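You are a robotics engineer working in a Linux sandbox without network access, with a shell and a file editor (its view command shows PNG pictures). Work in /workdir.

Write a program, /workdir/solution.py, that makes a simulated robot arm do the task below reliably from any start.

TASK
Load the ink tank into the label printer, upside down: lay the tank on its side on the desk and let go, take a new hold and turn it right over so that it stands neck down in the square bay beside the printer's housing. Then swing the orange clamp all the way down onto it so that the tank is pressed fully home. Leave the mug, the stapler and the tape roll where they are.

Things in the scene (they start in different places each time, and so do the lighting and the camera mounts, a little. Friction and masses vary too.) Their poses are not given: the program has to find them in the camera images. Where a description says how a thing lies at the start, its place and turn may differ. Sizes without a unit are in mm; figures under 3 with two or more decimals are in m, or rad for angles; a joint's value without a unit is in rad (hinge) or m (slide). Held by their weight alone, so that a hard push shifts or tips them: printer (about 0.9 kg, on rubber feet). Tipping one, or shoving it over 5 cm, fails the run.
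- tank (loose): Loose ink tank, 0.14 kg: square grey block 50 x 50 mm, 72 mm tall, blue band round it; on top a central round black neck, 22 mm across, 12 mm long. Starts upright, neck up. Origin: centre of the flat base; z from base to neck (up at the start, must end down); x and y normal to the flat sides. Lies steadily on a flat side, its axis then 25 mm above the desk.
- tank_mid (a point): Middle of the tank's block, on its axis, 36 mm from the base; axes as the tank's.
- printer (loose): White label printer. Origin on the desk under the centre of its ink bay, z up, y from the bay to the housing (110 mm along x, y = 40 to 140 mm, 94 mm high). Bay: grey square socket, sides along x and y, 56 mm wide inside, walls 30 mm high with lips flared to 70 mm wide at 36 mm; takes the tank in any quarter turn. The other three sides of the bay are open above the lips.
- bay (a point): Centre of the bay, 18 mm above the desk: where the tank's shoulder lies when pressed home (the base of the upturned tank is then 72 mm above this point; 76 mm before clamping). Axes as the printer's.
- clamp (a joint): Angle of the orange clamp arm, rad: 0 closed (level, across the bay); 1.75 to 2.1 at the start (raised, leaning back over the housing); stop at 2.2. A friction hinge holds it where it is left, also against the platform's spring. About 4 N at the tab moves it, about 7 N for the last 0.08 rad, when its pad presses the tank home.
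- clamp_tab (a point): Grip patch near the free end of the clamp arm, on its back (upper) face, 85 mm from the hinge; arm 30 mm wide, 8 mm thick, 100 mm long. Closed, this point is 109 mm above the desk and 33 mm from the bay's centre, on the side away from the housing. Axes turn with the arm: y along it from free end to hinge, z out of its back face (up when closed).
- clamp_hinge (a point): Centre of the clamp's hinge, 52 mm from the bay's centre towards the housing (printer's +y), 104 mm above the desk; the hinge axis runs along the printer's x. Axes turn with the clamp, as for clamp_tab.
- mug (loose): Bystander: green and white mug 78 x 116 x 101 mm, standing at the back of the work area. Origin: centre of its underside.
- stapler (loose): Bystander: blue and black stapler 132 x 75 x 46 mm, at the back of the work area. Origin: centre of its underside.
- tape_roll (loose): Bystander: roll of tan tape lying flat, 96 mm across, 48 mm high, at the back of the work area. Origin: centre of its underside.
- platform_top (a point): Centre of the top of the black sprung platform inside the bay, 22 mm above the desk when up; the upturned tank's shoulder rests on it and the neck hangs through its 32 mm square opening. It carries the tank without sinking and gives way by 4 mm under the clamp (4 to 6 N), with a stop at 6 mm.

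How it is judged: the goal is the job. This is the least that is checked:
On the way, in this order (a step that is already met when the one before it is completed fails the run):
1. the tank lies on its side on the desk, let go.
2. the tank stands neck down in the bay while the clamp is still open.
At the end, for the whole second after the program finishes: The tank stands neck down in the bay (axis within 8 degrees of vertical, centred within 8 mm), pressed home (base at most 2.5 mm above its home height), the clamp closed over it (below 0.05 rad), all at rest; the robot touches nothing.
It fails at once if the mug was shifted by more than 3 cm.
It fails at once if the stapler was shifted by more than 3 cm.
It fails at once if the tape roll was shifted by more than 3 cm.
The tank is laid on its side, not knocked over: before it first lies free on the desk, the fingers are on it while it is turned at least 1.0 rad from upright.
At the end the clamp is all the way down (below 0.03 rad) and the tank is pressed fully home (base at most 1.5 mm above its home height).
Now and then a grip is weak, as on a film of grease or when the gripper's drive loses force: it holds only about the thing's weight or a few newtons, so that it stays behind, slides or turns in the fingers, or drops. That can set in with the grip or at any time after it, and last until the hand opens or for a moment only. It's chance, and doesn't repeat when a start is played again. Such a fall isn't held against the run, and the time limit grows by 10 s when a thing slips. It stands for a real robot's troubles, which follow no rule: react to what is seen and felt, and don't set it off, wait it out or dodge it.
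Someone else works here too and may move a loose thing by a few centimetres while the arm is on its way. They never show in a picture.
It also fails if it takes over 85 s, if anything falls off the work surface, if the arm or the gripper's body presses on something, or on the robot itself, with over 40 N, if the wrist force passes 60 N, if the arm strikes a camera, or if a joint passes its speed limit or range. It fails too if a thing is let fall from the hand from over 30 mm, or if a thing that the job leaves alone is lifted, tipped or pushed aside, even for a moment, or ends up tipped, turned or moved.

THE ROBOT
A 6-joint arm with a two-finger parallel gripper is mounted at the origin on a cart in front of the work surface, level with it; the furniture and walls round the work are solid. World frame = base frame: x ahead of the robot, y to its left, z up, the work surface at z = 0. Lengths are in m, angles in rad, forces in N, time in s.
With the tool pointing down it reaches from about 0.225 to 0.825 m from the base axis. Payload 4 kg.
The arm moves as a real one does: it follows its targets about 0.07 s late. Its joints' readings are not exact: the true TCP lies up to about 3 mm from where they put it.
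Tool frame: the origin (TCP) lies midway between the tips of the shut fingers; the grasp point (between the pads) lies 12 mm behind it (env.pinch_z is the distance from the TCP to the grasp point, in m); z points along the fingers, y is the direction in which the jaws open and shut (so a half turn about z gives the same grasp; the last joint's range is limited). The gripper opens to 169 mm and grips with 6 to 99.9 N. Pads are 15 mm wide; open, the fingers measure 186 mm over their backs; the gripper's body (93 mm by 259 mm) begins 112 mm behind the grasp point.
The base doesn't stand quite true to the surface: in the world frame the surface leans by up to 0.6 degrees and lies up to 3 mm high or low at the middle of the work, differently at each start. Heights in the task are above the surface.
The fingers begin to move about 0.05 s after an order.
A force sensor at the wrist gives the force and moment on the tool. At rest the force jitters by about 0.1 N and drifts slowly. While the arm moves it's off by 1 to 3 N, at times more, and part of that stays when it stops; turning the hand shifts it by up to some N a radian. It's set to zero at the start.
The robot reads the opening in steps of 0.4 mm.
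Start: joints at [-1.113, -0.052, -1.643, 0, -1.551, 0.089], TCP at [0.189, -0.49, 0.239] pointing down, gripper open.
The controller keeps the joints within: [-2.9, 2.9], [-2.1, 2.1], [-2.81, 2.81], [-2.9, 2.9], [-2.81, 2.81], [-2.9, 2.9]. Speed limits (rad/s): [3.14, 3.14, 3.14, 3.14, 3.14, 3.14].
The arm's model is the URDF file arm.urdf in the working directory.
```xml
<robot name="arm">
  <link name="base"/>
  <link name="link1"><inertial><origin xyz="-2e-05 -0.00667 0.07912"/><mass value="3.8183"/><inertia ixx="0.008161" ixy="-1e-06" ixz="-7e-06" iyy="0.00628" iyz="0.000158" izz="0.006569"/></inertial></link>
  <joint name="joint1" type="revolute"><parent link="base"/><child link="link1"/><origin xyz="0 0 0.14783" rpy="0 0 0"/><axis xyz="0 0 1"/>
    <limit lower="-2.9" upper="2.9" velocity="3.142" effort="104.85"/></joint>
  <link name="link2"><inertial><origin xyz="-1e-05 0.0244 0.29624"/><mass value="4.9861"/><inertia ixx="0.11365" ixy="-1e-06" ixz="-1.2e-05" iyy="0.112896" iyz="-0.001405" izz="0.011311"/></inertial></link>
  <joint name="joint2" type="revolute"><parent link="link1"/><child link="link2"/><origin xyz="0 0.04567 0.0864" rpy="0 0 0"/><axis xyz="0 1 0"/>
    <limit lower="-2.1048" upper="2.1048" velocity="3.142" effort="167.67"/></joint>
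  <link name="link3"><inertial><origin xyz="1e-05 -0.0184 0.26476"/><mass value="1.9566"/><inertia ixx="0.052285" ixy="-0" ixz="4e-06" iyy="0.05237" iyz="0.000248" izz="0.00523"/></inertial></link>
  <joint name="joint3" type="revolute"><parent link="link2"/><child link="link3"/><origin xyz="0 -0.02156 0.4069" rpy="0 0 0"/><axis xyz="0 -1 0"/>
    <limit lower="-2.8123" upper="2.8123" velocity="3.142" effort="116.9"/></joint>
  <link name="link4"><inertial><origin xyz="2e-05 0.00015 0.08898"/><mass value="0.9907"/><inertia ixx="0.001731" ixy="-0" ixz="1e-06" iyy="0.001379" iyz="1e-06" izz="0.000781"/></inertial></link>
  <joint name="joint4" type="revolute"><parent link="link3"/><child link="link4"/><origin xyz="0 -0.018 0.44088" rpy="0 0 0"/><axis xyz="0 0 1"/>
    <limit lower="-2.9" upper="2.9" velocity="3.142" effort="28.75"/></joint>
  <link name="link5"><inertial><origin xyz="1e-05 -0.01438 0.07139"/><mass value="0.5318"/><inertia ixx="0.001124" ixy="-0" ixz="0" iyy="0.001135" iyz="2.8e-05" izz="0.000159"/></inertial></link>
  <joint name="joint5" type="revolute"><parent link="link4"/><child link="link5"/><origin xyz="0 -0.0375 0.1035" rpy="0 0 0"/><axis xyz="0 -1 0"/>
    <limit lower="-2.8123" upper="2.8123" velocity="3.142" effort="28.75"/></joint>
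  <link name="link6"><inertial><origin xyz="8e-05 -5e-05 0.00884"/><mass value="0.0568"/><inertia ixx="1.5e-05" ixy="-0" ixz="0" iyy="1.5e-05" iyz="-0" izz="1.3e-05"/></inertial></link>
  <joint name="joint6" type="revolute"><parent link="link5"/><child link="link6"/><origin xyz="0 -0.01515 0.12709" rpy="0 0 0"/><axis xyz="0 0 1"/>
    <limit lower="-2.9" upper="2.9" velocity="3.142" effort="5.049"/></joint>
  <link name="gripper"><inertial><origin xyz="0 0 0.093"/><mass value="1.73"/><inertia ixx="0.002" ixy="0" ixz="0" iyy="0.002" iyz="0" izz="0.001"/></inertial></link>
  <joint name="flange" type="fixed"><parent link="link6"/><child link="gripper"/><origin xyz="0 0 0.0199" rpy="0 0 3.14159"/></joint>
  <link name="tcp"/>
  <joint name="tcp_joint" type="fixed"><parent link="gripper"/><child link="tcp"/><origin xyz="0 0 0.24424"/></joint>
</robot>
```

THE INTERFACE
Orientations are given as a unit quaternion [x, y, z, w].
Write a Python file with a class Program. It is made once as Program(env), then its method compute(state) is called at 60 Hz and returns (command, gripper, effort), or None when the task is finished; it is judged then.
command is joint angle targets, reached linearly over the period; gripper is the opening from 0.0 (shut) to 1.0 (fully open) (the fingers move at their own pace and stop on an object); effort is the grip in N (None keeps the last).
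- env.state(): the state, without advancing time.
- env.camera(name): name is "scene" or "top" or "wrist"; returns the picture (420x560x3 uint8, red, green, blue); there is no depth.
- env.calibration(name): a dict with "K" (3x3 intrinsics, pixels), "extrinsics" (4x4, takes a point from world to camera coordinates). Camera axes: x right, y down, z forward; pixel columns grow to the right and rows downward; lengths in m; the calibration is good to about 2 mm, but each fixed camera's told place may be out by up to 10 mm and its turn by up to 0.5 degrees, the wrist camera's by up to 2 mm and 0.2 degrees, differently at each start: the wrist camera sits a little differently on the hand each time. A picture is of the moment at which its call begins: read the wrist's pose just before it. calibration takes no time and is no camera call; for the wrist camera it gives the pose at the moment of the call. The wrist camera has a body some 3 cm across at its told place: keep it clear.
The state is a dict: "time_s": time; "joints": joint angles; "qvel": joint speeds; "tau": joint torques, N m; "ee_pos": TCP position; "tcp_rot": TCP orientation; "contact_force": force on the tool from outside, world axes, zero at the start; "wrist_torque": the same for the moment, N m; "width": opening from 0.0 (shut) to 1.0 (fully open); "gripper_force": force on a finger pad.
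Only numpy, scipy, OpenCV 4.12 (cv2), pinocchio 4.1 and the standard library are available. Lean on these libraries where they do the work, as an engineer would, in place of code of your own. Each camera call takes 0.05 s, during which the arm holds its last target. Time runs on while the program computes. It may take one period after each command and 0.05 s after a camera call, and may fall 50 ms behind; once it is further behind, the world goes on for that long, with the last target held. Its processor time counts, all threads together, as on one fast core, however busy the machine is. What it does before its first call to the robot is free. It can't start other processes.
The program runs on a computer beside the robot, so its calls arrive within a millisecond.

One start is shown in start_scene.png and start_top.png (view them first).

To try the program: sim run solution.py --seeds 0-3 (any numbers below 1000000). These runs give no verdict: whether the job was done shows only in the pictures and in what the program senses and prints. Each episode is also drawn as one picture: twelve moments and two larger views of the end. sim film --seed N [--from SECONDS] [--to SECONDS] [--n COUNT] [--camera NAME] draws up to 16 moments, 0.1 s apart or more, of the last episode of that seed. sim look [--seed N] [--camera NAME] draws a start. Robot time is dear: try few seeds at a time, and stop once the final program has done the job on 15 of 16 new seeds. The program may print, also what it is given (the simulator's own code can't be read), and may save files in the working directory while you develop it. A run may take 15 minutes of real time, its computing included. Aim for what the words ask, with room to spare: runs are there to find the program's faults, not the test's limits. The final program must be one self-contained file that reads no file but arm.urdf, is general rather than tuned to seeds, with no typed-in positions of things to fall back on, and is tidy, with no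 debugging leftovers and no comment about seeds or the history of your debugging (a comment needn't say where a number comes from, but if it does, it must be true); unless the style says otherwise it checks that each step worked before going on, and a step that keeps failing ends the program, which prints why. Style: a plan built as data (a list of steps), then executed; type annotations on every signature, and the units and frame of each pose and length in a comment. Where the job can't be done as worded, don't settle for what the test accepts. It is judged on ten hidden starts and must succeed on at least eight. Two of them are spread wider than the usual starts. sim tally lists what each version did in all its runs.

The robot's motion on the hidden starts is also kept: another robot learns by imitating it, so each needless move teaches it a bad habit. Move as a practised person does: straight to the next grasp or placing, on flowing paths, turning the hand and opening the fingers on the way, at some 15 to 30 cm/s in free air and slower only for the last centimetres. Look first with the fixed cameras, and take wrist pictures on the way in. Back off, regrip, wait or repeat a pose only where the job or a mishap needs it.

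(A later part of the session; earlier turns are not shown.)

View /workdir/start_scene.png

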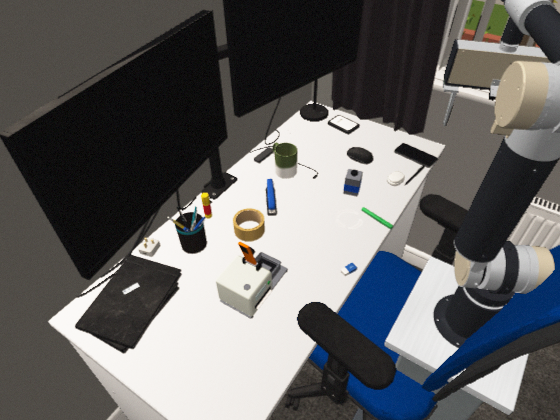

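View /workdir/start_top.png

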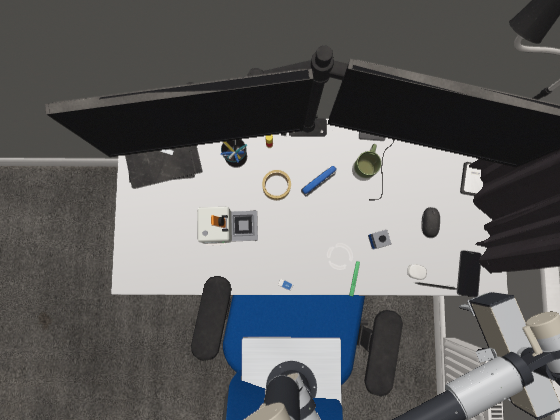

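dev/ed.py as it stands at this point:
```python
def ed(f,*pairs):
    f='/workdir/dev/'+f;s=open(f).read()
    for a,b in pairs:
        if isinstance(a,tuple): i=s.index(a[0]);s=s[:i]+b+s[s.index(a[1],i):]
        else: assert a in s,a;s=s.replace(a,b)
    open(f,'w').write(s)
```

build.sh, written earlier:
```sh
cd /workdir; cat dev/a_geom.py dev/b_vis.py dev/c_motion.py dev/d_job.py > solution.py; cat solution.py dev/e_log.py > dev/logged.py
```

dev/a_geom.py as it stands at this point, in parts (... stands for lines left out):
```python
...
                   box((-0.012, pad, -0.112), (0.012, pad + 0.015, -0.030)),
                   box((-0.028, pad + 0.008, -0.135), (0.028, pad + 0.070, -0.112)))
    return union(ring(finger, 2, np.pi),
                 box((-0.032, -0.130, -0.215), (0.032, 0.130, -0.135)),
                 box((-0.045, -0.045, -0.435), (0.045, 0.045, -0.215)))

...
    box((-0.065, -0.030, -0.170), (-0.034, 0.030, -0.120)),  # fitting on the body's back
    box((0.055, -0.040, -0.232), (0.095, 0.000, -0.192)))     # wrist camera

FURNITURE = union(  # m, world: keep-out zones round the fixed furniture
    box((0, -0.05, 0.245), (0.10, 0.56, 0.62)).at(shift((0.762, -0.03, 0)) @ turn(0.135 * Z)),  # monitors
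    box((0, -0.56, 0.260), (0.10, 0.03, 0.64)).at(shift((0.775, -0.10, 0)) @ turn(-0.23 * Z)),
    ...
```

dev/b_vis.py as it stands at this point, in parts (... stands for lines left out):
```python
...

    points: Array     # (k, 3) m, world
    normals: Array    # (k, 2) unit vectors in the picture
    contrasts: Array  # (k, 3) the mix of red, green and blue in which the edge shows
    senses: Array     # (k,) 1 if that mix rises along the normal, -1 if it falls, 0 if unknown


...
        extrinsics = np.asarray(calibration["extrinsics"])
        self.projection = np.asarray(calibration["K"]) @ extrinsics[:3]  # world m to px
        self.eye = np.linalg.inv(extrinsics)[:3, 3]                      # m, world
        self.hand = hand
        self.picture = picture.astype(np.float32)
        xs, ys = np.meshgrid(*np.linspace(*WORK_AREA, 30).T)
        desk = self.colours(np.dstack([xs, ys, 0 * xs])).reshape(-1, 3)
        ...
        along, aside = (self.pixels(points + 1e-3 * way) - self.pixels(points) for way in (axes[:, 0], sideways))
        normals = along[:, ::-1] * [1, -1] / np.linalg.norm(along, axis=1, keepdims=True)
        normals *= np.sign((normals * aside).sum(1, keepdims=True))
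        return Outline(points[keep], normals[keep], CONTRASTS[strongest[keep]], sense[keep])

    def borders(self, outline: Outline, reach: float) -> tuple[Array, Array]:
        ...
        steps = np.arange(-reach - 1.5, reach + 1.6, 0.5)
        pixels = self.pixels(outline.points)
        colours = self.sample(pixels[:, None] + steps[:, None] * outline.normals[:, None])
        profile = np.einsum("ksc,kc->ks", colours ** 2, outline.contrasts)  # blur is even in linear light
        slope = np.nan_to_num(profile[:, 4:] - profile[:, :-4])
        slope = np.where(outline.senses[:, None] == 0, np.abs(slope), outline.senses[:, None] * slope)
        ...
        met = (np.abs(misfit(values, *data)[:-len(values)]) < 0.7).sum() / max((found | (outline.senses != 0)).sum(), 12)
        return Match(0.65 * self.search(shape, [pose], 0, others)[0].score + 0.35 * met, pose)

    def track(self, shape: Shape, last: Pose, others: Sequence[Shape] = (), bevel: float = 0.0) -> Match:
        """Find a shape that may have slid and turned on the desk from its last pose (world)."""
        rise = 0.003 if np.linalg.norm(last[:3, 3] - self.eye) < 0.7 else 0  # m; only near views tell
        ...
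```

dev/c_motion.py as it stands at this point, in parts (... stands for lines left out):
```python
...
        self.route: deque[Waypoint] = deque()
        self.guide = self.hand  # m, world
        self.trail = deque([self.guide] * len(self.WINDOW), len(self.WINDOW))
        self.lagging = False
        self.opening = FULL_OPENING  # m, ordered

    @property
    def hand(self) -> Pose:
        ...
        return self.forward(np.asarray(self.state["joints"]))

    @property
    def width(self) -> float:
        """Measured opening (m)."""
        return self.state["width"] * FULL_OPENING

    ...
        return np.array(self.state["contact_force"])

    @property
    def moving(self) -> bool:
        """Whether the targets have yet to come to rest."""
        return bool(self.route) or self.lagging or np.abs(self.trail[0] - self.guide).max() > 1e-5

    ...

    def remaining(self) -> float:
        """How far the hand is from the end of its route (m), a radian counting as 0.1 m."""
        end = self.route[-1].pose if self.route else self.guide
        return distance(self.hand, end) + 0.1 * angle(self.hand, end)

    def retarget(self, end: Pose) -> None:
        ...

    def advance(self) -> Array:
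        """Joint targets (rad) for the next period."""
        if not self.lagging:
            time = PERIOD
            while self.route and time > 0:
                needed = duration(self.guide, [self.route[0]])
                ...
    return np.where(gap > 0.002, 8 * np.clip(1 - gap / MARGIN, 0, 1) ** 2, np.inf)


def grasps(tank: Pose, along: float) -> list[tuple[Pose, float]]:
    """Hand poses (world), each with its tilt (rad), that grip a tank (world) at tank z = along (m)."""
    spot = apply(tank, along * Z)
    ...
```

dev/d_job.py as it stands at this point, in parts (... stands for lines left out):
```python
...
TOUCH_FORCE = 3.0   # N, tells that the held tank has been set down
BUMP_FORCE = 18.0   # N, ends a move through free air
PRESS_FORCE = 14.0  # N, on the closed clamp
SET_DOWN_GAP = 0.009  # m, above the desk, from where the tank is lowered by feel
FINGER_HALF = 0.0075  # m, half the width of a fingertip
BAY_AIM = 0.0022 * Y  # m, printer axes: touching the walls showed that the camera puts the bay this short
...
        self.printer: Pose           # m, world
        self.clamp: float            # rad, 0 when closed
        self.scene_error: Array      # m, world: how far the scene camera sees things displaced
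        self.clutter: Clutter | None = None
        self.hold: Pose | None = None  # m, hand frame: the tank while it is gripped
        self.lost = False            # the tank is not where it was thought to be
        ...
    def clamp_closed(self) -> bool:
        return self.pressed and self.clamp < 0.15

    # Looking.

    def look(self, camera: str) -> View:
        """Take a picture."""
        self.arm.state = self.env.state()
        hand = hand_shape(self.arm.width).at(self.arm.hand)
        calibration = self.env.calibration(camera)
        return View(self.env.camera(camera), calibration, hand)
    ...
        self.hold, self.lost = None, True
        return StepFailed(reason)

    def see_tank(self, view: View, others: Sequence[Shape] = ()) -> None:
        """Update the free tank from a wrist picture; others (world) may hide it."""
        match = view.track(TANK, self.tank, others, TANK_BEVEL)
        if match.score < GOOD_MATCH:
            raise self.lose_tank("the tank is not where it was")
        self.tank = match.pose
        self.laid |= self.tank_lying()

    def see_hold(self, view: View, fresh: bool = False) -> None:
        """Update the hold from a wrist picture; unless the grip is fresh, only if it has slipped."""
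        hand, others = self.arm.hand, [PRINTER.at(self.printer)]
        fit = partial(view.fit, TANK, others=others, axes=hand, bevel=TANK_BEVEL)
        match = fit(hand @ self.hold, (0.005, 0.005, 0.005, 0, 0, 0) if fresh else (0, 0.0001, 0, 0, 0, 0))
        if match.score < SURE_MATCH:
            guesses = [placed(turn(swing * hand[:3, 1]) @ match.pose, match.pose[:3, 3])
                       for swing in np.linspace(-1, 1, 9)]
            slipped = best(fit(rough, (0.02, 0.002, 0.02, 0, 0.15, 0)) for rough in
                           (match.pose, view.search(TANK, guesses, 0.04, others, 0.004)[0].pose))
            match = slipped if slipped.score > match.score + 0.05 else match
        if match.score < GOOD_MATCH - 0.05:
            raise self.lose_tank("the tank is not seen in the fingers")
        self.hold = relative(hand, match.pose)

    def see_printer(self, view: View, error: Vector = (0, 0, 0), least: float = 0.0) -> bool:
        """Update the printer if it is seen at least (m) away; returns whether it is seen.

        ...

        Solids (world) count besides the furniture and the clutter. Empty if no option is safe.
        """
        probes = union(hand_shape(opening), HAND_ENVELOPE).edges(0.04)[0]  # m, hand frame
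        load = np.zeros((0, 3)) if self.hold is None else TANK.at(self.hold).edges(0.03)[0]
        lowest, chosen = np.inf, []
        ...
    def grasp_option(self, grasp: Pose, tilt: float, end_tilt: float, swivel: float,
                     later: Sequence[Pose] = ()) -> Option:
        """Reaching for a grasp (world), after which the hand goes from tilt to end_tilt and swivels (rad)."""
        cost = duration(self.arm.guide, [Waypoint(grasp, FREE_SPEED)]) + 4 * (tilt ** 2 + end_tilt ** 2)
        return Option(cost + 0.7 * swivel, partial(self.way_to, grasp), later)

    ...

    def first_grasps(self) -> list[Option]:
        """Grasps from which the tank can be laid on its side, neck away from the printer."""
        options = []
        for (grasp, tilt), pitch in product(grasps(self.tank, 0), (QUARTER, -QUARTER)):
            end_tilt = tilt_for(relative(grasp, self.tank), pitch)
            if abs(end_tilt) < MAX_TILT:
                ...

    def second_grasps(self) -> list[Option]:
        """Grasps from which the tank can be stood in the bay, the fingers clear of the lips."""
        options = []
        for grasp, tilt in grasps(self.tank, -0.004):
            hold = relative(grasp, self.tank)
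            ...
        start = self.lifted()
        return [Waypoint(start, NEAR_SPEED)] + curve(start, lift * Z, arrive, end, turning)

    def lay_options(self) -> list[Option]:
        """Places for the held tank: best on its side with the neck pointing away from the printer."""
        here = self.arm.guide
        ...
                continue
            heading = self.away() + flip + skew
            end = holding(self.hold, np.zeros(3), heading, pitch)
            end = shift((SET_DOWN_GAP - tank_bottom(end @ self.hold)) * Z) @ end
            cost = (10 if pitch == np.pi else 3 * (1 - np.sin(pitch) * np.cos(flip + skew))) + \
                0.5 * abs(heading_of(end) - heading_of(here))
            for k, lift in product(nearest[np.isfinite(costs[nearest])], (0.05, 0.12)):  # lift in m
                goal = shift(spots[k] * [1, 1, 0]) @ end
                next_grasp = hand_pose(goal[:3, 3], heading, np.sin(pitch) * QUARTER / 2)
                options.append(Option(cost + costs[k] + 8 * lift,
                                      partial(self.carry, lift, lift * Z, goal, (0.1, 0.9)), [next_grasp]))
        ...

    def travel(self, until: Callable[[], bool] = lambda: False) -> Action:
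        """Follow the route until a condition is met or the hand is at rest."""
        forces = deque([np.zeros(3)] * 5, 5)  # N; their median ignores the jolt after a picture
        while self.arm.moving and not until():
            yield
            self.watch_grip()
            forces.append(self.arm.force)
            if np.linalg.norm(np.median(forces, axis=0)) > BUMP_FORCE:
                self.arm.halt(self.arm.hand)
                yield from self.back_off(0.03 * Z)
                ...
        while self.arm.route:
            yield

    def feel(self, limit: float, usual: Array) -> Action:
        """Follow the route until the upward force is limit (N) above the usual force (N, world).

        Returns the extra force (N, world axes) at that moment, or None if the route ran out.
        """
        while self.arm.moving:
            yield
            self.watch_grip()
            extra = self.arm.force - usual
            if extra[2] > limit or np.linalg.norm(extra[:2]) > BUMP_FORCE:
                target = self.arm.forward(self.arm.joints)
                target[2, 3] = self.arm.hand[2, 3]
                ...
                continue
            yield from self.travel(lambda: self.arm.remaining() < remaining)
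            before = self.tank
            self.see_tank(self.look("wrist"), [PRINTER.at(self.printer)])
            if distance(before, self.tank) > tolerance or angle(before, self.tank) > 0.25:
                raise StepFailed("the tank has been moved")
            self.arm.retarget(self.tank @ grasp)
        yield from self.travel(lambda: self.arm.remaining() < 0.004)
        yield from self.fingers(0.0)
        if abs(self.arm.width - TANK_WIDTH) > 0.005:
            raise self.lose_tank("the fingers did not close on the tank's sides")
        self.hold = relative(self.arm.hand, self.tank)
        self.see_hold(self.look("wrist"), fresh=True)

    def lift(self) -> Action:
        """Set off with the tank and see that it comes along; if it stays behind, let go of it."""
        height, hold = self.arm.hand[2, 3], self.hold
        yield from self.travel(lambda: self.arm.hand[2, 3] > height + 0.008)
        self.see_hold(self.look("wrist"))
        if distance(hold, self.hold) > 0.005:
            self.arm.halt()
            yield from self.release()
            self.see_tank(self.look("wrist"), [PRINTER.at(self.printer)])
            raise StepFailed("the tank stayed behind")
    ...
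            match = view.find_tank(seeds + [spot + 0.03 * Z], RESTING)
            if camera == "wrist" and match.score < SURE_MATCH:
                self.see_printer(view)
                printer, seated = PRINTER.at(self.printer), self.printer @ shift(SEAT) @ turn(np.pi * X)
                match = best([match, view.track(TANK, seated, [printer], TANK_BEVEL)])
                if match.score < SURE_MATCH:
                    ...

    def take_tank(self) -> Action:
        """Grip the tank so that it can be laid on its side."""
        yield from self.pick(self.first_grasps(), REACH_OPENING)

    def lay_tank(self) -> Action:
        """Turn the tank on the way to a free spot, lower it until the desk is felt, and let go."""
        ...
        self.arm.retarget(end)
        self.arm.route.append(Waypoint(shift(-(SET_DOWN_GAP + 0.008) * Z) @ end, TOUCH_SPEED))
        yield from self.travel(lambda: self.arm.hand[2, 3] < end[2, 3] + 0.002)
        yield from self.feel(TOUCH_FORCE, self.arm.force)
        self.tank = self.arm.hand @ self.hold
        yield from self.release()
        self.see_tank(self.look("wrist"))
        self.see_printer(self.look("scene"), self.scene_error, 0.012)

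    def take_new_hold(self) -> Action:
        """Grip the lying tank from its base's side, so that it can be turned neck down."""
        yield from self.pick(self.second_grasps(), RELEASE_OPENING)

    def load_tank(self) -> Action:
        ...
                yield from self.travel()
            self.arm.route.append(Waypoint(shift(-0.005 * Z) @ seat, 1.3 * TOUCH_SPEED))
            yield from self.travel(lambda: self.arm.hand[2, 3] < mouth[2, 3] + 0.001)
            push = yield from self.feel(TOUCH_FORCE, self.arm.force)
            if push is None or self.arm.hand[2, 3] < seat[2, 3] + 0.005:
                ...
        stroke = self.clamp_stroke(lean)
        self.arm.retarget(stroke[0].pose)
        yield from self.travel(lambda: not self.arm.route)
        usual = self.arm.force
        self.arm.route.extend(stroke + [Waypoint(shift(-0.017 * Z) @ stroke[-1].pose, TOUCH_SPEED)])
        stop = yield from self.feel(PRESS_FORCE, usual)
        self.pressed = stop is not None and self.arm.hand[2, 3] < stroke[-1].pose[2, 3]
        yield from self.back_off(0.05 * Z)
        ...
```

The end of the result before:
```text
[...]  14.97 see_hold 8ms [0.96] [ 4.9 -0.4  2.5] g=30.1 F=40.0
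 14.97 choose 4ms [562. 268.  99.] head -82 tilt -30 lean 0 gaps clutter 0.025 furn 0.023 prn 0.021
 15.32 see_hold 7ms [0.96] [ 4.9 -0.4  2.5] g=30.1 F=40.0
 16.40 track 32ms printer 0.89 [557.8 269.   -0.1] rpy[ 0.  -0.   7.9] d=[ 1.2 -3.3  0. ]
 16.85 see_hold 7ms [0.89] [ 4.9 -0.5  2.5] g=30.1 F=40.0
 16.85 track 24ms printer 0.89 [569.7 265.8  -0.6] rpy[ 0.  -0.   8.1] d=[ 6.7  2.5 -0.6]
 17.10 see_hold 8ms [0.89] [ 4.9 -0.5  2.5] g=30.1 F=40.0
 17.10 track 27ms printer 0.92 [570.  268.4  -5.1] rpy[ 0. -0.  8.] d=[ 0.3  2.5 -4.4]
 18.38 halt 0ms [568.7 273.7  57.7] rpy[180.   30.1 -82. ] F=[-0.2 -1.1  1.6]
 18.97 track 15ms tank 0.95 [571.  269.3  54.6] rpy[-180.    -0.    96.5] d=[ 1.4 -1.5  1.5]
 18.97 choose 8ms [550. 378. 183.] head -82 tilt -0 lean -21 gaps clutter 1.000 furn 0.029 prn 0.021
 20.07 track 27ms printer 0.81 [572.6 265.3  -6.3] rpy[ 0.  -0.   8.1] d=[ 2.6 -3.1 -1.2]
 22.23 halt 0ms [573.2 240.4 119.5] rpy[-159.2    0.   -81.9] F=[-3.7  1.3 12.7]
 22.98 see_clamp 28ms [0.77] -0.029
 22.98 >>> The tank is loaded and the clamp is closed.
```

```bash
cd /workdir; for k in 6606 49531 43350 79342; do cp data/r_$k.pkl data/r_a$k.pkl; done; cat > dev/t6.py <<'E'
exec(open('dev/u.py').read())
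I=[]
for k,t in ((6606,11.88),(49531,13.1),(43350,8.72),(43350,10.6),(43350,28.32),(79342,9.22)):
    d=min(load(k)['pics'],key=lambda d:abs(d['st']['time_s']+.05-t));v=mk(d);T=d['tank'] if d['hold'] is None else d['hand']@d['hold'];P=[PRINTER.at(d['printer'])]
    I.append(draw(v,[(TANK.at(T),P,.0025)],(315,225),150,560,f"{v.search(TANK,[T],0,P)[0].score:.2f}"))
sheet(I,3)
E
python dev/t6.py
```

View /workdir/pics/m.png

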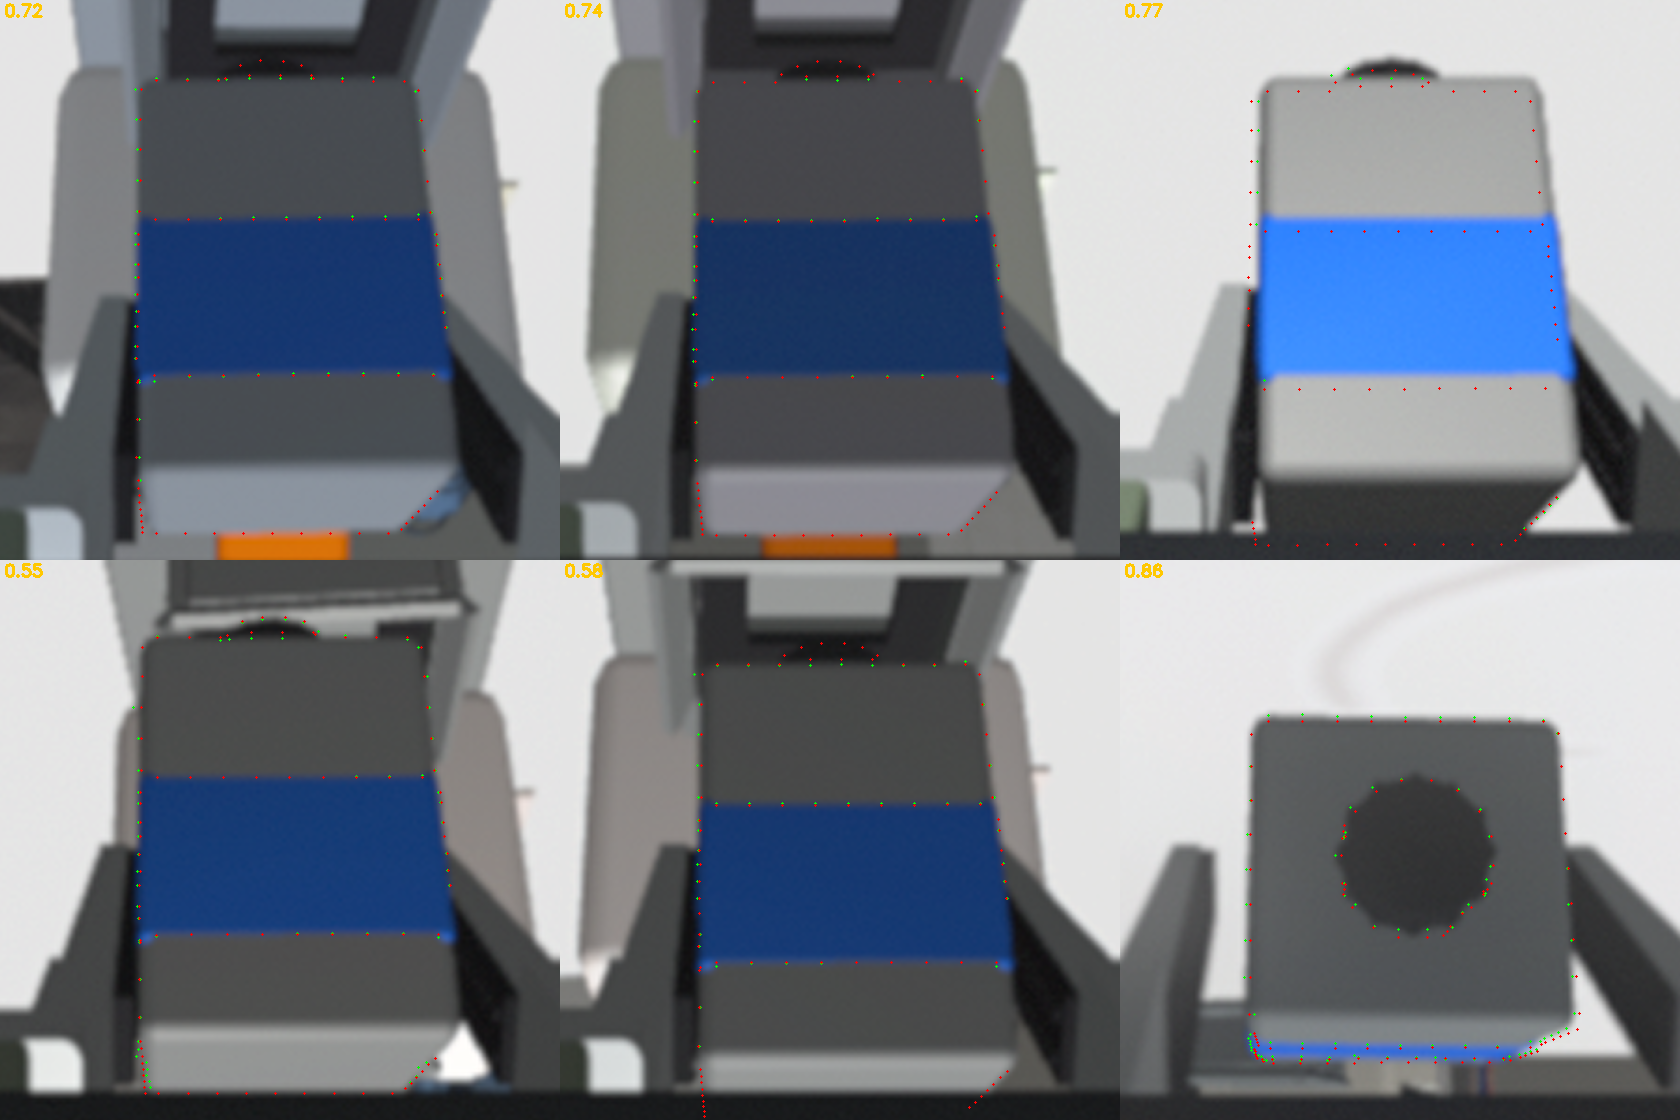

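```bash
cd /workdir/dev; python - <<'E'
from ed import ed
ed('a_geom.py',("box((-0.032, -0.130, -0.215), (0.032, 0.130, -0.135))","box((-0.034, -0.130, -0.215), (0.034, 0.130, -0.135))"),
("FURNITURE = union(","""BEYOND_DESK = union(  # m, world: where the background is not white
    box((-9, -9, -0.02), (0.30, 9, -0.01)), box((0.85, -9, -0.02), (9, 9, -0.01)),
    box((0, -9, -0.02), (1, -0.58, -0.01)), box((0, 0.57, -0.02), (1, 9, -0.01)))

FURNITURE = union("""))
ed('b_vis.py',("        self.hand = hand\n","        self.unknown = union(hand, BEYOND_DESK)                          # m, world\n"),("self.hand,","self.unknown,"),
("    def track(",'''    def shows_marks(self, tank: Pose) -> bool:
        """Whether the band or the neck is just where a tank at this pose (world) has it.

        Only borders that run along the jaws count, as a slip in the fingers moves no others.
        """
        outline = self.outline(TANK.at(tank), (), TANK_BEVEL)
        if not len(outline.points):
            return False
        found, targets = self.borders(outline, 2)
        met = found & (np.linalg.norm(targets - self.pixels(outline.points), axis=1) < 1.2)  # px
        marks = [met[(np.abs(outline.normals[:, 1]) > 0.7) & (outline.paints == paint)]
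                 for paint in (BLUE, BLACK)]
        return any(len(mark) >= 12 and mark.mean() > 0.7 for mark in marks)

    def track('''),
("    contrasts: Array  # (k, 3) the mix of red, green and blue in which the edge shows","    paints: Array     # (k,) the more striking of the paints on the two sides"),("1 if that mix rises along the normal, -1 if it falls, 0 if unknown","1 if that paint lies ahead along the normal, -1 if behind, 0 if unknown"),
("CONTRASTS[strongest[keep]]","strongest[keep]"),("outline.contrasts)","CONTRASTS[outline.paints])"))
ed('c_motion.py',("        self.lagging = False\n","        self.lagging = False\n        self.forces = deque([self.force] * 24, 24)  # N, world axes, the latest last\n"),
("        if not self.lagging:\n","        self.forces.append(self.force)\n        if not self.lagging:\n"),
("    @property\n    def moving(",'''    def steady_force(self, periods: int) -> Array:
        """Median force (N, world axes) over the last periods, which ignores jolts."""
        return np.median([*self.forces, self.force][-periods:], axis=0)

    @property
    def moving('''))
ed('d_job.py',(("    def see_hold(","    def see_printer("),'''    def see_hold(self, view: View, fresh: bool = False) -> None:
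        """Update the hold from a wrist picture; unless the grip is fresh, only if it has slipped."""
        hand, others = self.arm.hand, self.printer_shape()
        fit = partial(view.fit, TANK, others=others, axes=hand, bevel=TANK_BEVEL)
        match = fit(hand @ self.hold, (0.005, 0.005, 0.005, 0, 0, 0) if fresh else (0, 0.0001, 0, 0, 0, 0))
        if not view.shows_marks(match.pose):
            guesses = [placed(turn(swing * hand[:3, 1]) @ match.pose, match.pose[:3, 3])
                       for swing in np.linspace(-1.5, 1.5, 11)]
            slipped = best(fit(rough, (0.02, 0.002, 0.02, 0, 0.15, 0)) for rough in
                           (match.pose, view.search(TANK, guesses, 0.04, others, 0.004)[0].pose))
            if slipped.score > max(match.score + 0.05, GOOD_MATCH):
                match = slipped
        self.hold = relative(hand, match.pose)

'''),
("    # Looking.\n",'''    # Looking.

    def printer_shape(self) -> list[Shape]:
        """The printer and its clamp (world)."""
        return [PRINTER.at(self.printer), CLAMP.at(clamp_pose(self.printer, self.clamp))]
'''),
("def see_tank(self, view: View, others: Sequence[Shape] = ()) -> None:","def see_tank(self) -> None:"),("picture; others (world) may hide it.","picture."),
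("view.track(TANK, self.tank, others, TANK_BEVEL)",'self.look("wrist").track(TANK, self.tank, self.printer_shape(), TANK_BEVEL)'),
('self.see_tank(self.look("wrist"), [PRINTER.at(self.printer)])','self.see_tank()'),('self.see_tank(self.look("wrist"))','self.see_tank()'),
("        forces = deque([np.zeros(3)] * 5, 5)  # N; their median ignores the jolt after a picture\n",""),("            forces.append(self.arm.force)\n",""),("np.median(forces, axis=0)","self.arm.steady_force(5)"),
("def feel(self, limit: float, usual: Array)","def feel(self, limit: float)"),("is limit (N) above the usual force (N, world).","has risen by limit (N)."),
('''        """
        while self.arm.moving:
            yield
            self.watch_grip()
            extra = self.arm.force - usual''','''        """
        usual = self.arm.steady_force(24)
        while self.arm.moving:
            yield
            self.watch_grip()
            extra = self.arm.steady_force(2) - usual'''),
("TOUCH_FORCE, self.arm.force)","TOUCH_FORCE)"),("PRESS_FORCE, usual)","PRESS_FORCE)"),("        usual = self.arm.force\n",""),
("        if distance(hold, self.hold) > 0.005:\n","        if distance(hold, self.hold) > 0.005 and distance(self.arm.hand @ self.hold, self.tank) < 0.01:\n"),
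("""        self.see_hold(self.look("wrist"), fresh=True)
""","""        self.see_hold(self.look("wrist"), fresh=True)
        self.tank = self.arm.hand @ self.hold
"""),
("            end = shift((SET_DOWN_GAP - tank_bottom","            end = shift((self.desk + SET_DOWN_GAP - tank_bottom"),
("        self.clutter: Clutter","        self.desk = 0.0              # m, world z of the desk where the tank was found\n        self.clutter: Clutter"),
("self.first_grasps(), REACH_OPENING)\n","self.first_grasps, REACH_OPENING)\n        if abs(tank_bottom(self.tank)) < 0.008:\n            self.desk = tank_bottom(self.tank)\n"),
("SET_DOWN_GAP = 0.009","SET_DOWN_GAP = 0.008"),
("self.pick(self.second_grasps(),","self.pick(self.second_grasps,"),
(("    def pick(","        yield from self.travel(lambda: self.arm.remaining() < 0.004)"),'''    def pick(self, options: Callable[[], list[Option]], opening: float) -> Action:
        """Reach for the tank with an opening (m), aiming by wrist pictures on the way in, and grip it."""
        self.start(self.choose(options(), self.solids(), opening))
        self.arm.opening = opening
        for remaining in (0.17, 0.075):  # m
            if self.arm.remaining() < 1.2 * remaining:
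                continue
            yield from self.travel(lambda: self.arm.remaining() < remaining)
            before = self.tank
            self.see_tank()
            if distance(before, self.tank) < 0.008 + 0.1 * remaining and angle(before, self.tank) < 0.25:
                self.arm.retarget(self.tank @ relative(before, self.arm.end))
            elif remaining > STAND_OFF:
                self.arm.route.clear()
                self.start(self.choose(options(), self.solids(), opening))
            else:
                raise StepFailed("the tank has been moved")
'''),
("np.sin(pitch) * QUARTER / 2)","np.sin(pitch) * next_tilt)"),
("        options = []\n        for pitch, flip, skew","        next_tilt = QUARTER + min(GRASP_TILTS[:5], key=self.entry_cost)\n        options = []\n        for pitch, flip, skew"),
("    def lay_options(",'''    def entry_cost(self, tilt: float) -> float:
        """Cost (s) of coming to the bay with this tilt (rad) of the hand."""
        points = apply(hand_pose(apply(self.printer, SEAT), self.away(), tilt), hand_probes(RELEASE_OPENING))
        return tilting(tilt, tilt + QUARTER) + sum(crowding(obstacle.gap(points).min())
                                                   for obstacle in (self.clutter, FURNITURE))

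    def lay_options('''),
("4 * (tilt ** 2 + end_tilt ** 2)","tilting(tilt, end_tilt)"),
("union(hand_shape(opening), HAND_ENVELOPE).edges(0.04)[0]  # m, hand frame","hand_probes(opening)"),
("printer, seated = PRINTER.at(self.printer), self","printer, seated = self.printer_shape(), self"),("[printer]","printer"),
("[seated[:3, 3]], printer])","[seated[:3, 3]], printer)])") if False else ("    # Moving.","    # Moving."))
ed('c_motion.py',("        end = self.route[-1].pose if self.route else self.guide\n        return distance(self.hand, end) + 0.1 * angle(self.hand, end)","        return distance(self.hand, self.end) + 0.1 * angle(self.hand, self.end)"),
("    @property\n    def width(",'''    @property
    def end(self) -> Pose:
        """Pose (m, world) at which the route ends."""
        return self.route[-1].pose if self.route else self.guide

    @property
    def width('''),
("def grasps(",'''def tilting(first: float, second: float) -> float:
    """Cost (s) of going from one tilt to another (rad), least when they are shared evenly."""
    return 4 * (first ** 2 + second ** 2)


def hand_probes(opening: float) -> Array:
    """Points (m, hand frame) on the outside of the hand, with the pads opening (m) apart."""
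    return union(hand_shape(opening), HAND_ENVELOPE).edges(0.04)[0]


def grasps('''))
E
cd ..; sh dev/build.sh; cat > dev/t7.py <<'E'
exec(open('dev/u.py').read())
for k in sys.argv[1:]:
  out=[];last=None
  for d in load(k)['pics']:
    if d['n']!='wrist': continue
    v=mk(d);O=[PRINTER.at(d['printer']),CLAMP.at(clamp_pose(d['printer'],d['clamp']))]
    if d['hold'] is None: out.append(f"{d['st']['time_s']:.1f}:T{v.track(TANK,d['tank'],O,TANK_BEVEL).score:.2f}");continue
    h=d['hand'];T=h@d['hold']
    f=''.join(str(int(v.shows_marks(h@e@d['hold']))) for e in (np.eye(4),shift(.003*X),shift(.006*Z),turn(.1*Y),turn(-.1*Y)))
    out.append(f"{d['st']['time_s']:.1f}:H{v.fit(TANK,T,(0,1e-4,0,0,0,0),O,h,TANK_BEVEL).score:.2f}/{f}")
  print(k,' '.join(out))
E
python dev/t7.py a6606 a49531 a43350 a79342 58857 s1
```

```text
a6606 2.3:T0.97 2.8:T0.96 3.9:H0.76/10000 4.2:H0.92/10000 6.8:H0.92/10000 7.5:T0.97 8.6:T0.95 9.7:H0.68/00100 10.1:H0.92/10000 11.6:H0.93/10000 11.8:H0.91/10000 12.3:H0.80/10000 13.7:H0.65/10000 14.8:T0.96 15.4:H0.83/10000 15.8:H0.94/10000 17.3:H0.95/10000 17.6:H0.90/10000 18.1:H0.76/10000 19.3:H0.63/10000 20.5:T0.96 20.9:H0.87/10000 21.2:H0.94/10000 22.8:H0.94/10000 23.0:H0.89/10000 23.5:H0.78/10000 24.8:H0.65/10000 25.9:T0.96 26.3:H0.84/10000 26.6:H0.95/10000 28.2:H0.95/10000 28.5:H0.89/10000
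a49531 2.3:T0.96 4.0:T0.97 4.9:T0.97 5.9:H0.63/00000 6.3:H0.95/10000 7.6:H0.96/10000 8.8:T0.96 9.8:T0.93 10.9:H0.63/01101 11.3:H0.95/10000 12.8:H0.95/10000 13.1:H0.91/10000 13.5:H0.75/10000 14.9:H0.60/10000 16.4:T0.97 17.2:H0.93/10000 17.5:H0.96/10000 19.1:H0.95/10000 19.3:H0.94/10000 21.1:T0.88 22.3:T0.35 25.2:T0.37
a43350 2.5:T0.92 3.1:T0.95 4.2:H0.67/00000 4.5:H0.93/10000 5.8:H0.95/10000 6.5:T0.95 7.5:T0.92 8.7:H0.56/01001 9.0:H0.91/10000 10.6:H0.88/10000 11.0:H0.68/10000 11.2:T0.00 12.8:T0.17 15.9:T0.94 16.6:T0.97 17.6:H0.79/10000 17.9:H0.92/10000 21.4:H0.93/10000 21.8:H0.76/10000 22.8:H0.63/10000 23.8:T0.67 24.7:T0.93 25.2:T0.95 26.2:H0.63/00000 26.5:H0.91/10000 28.0:H0.93/10000 28.3:H0.88/10000 28.7:H0.81/10000 30.0:H0.48/00000 31.5:T0.94 32.2:H0.76/10000 32.6:H0.93/10000 34.1:H0.94/10000 34.4:H0.93/10000 36.1:T0.88 37.3:T0.33 40.1:T0.37
a79342 3.2:T0.96 3.7:T0.97 4.7:H0.92/10000 5.2:H0.94/10000 8.1:H0.95/10000 9.2:T0.94 9.8:T0.98 11.1:H0.55/00000 11.4:H0.81/00100 11.9:H0.94/10100 13.1:T0.95 13.8:T0.95 14.9:H0.76/00000 15.3:H0.98/10000 16.8:H0.97/10000 17.1:H0.95/10000 18.9:T0.95 20.0:T0.77 22.9:T0.52
58857 2.5:T0.94 3.0:T0.96 4.0:H0.84/10000 4.5:H0.82/00000 5.8:H0.96/10000 6.7:T0.96 7.8:T0.93 9.0:H0.75/01000 9.4:H0.63/00000 11.2:H0.66/00000 11.6:H0.95/10000 13.1:H0.95/10000 13.3:H0.91/10000 22.0:T0.89 23.2:T0.74 26.1:T0.38 27.1:T0.34 30.3:T0.36 31.2:T0.52 34.1:T0.39 35.0:T0.45 37.9:T0.36
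s1 2.7:T0.94 3.3:T0.96 4.3:H0.78/00000 4.7:H0.94/10000 6.0:H0.93/10000 6.8:T0.96 8.0:T0.98 9.1:H0.61/00100 9.5:H0.94/10000 11.0:H0.94/10000 11.2:H0.91/10000 12.2:H0.94/10000 13.3:H0.92/10000 15.4:T0.92 16.4:T0.88 18.0:T0.88 19.8:T0.95 20.8:H0.76/00000 21.2:H0.91/10000 21.4:H0.91/10000 21.6:H0.95/10000 23.4:T0.95 24.1:T0.93 27.3:T0.43 27.3:T0.44 30.0:T0.49 30.1:T0.47 32.8:T0.34
```

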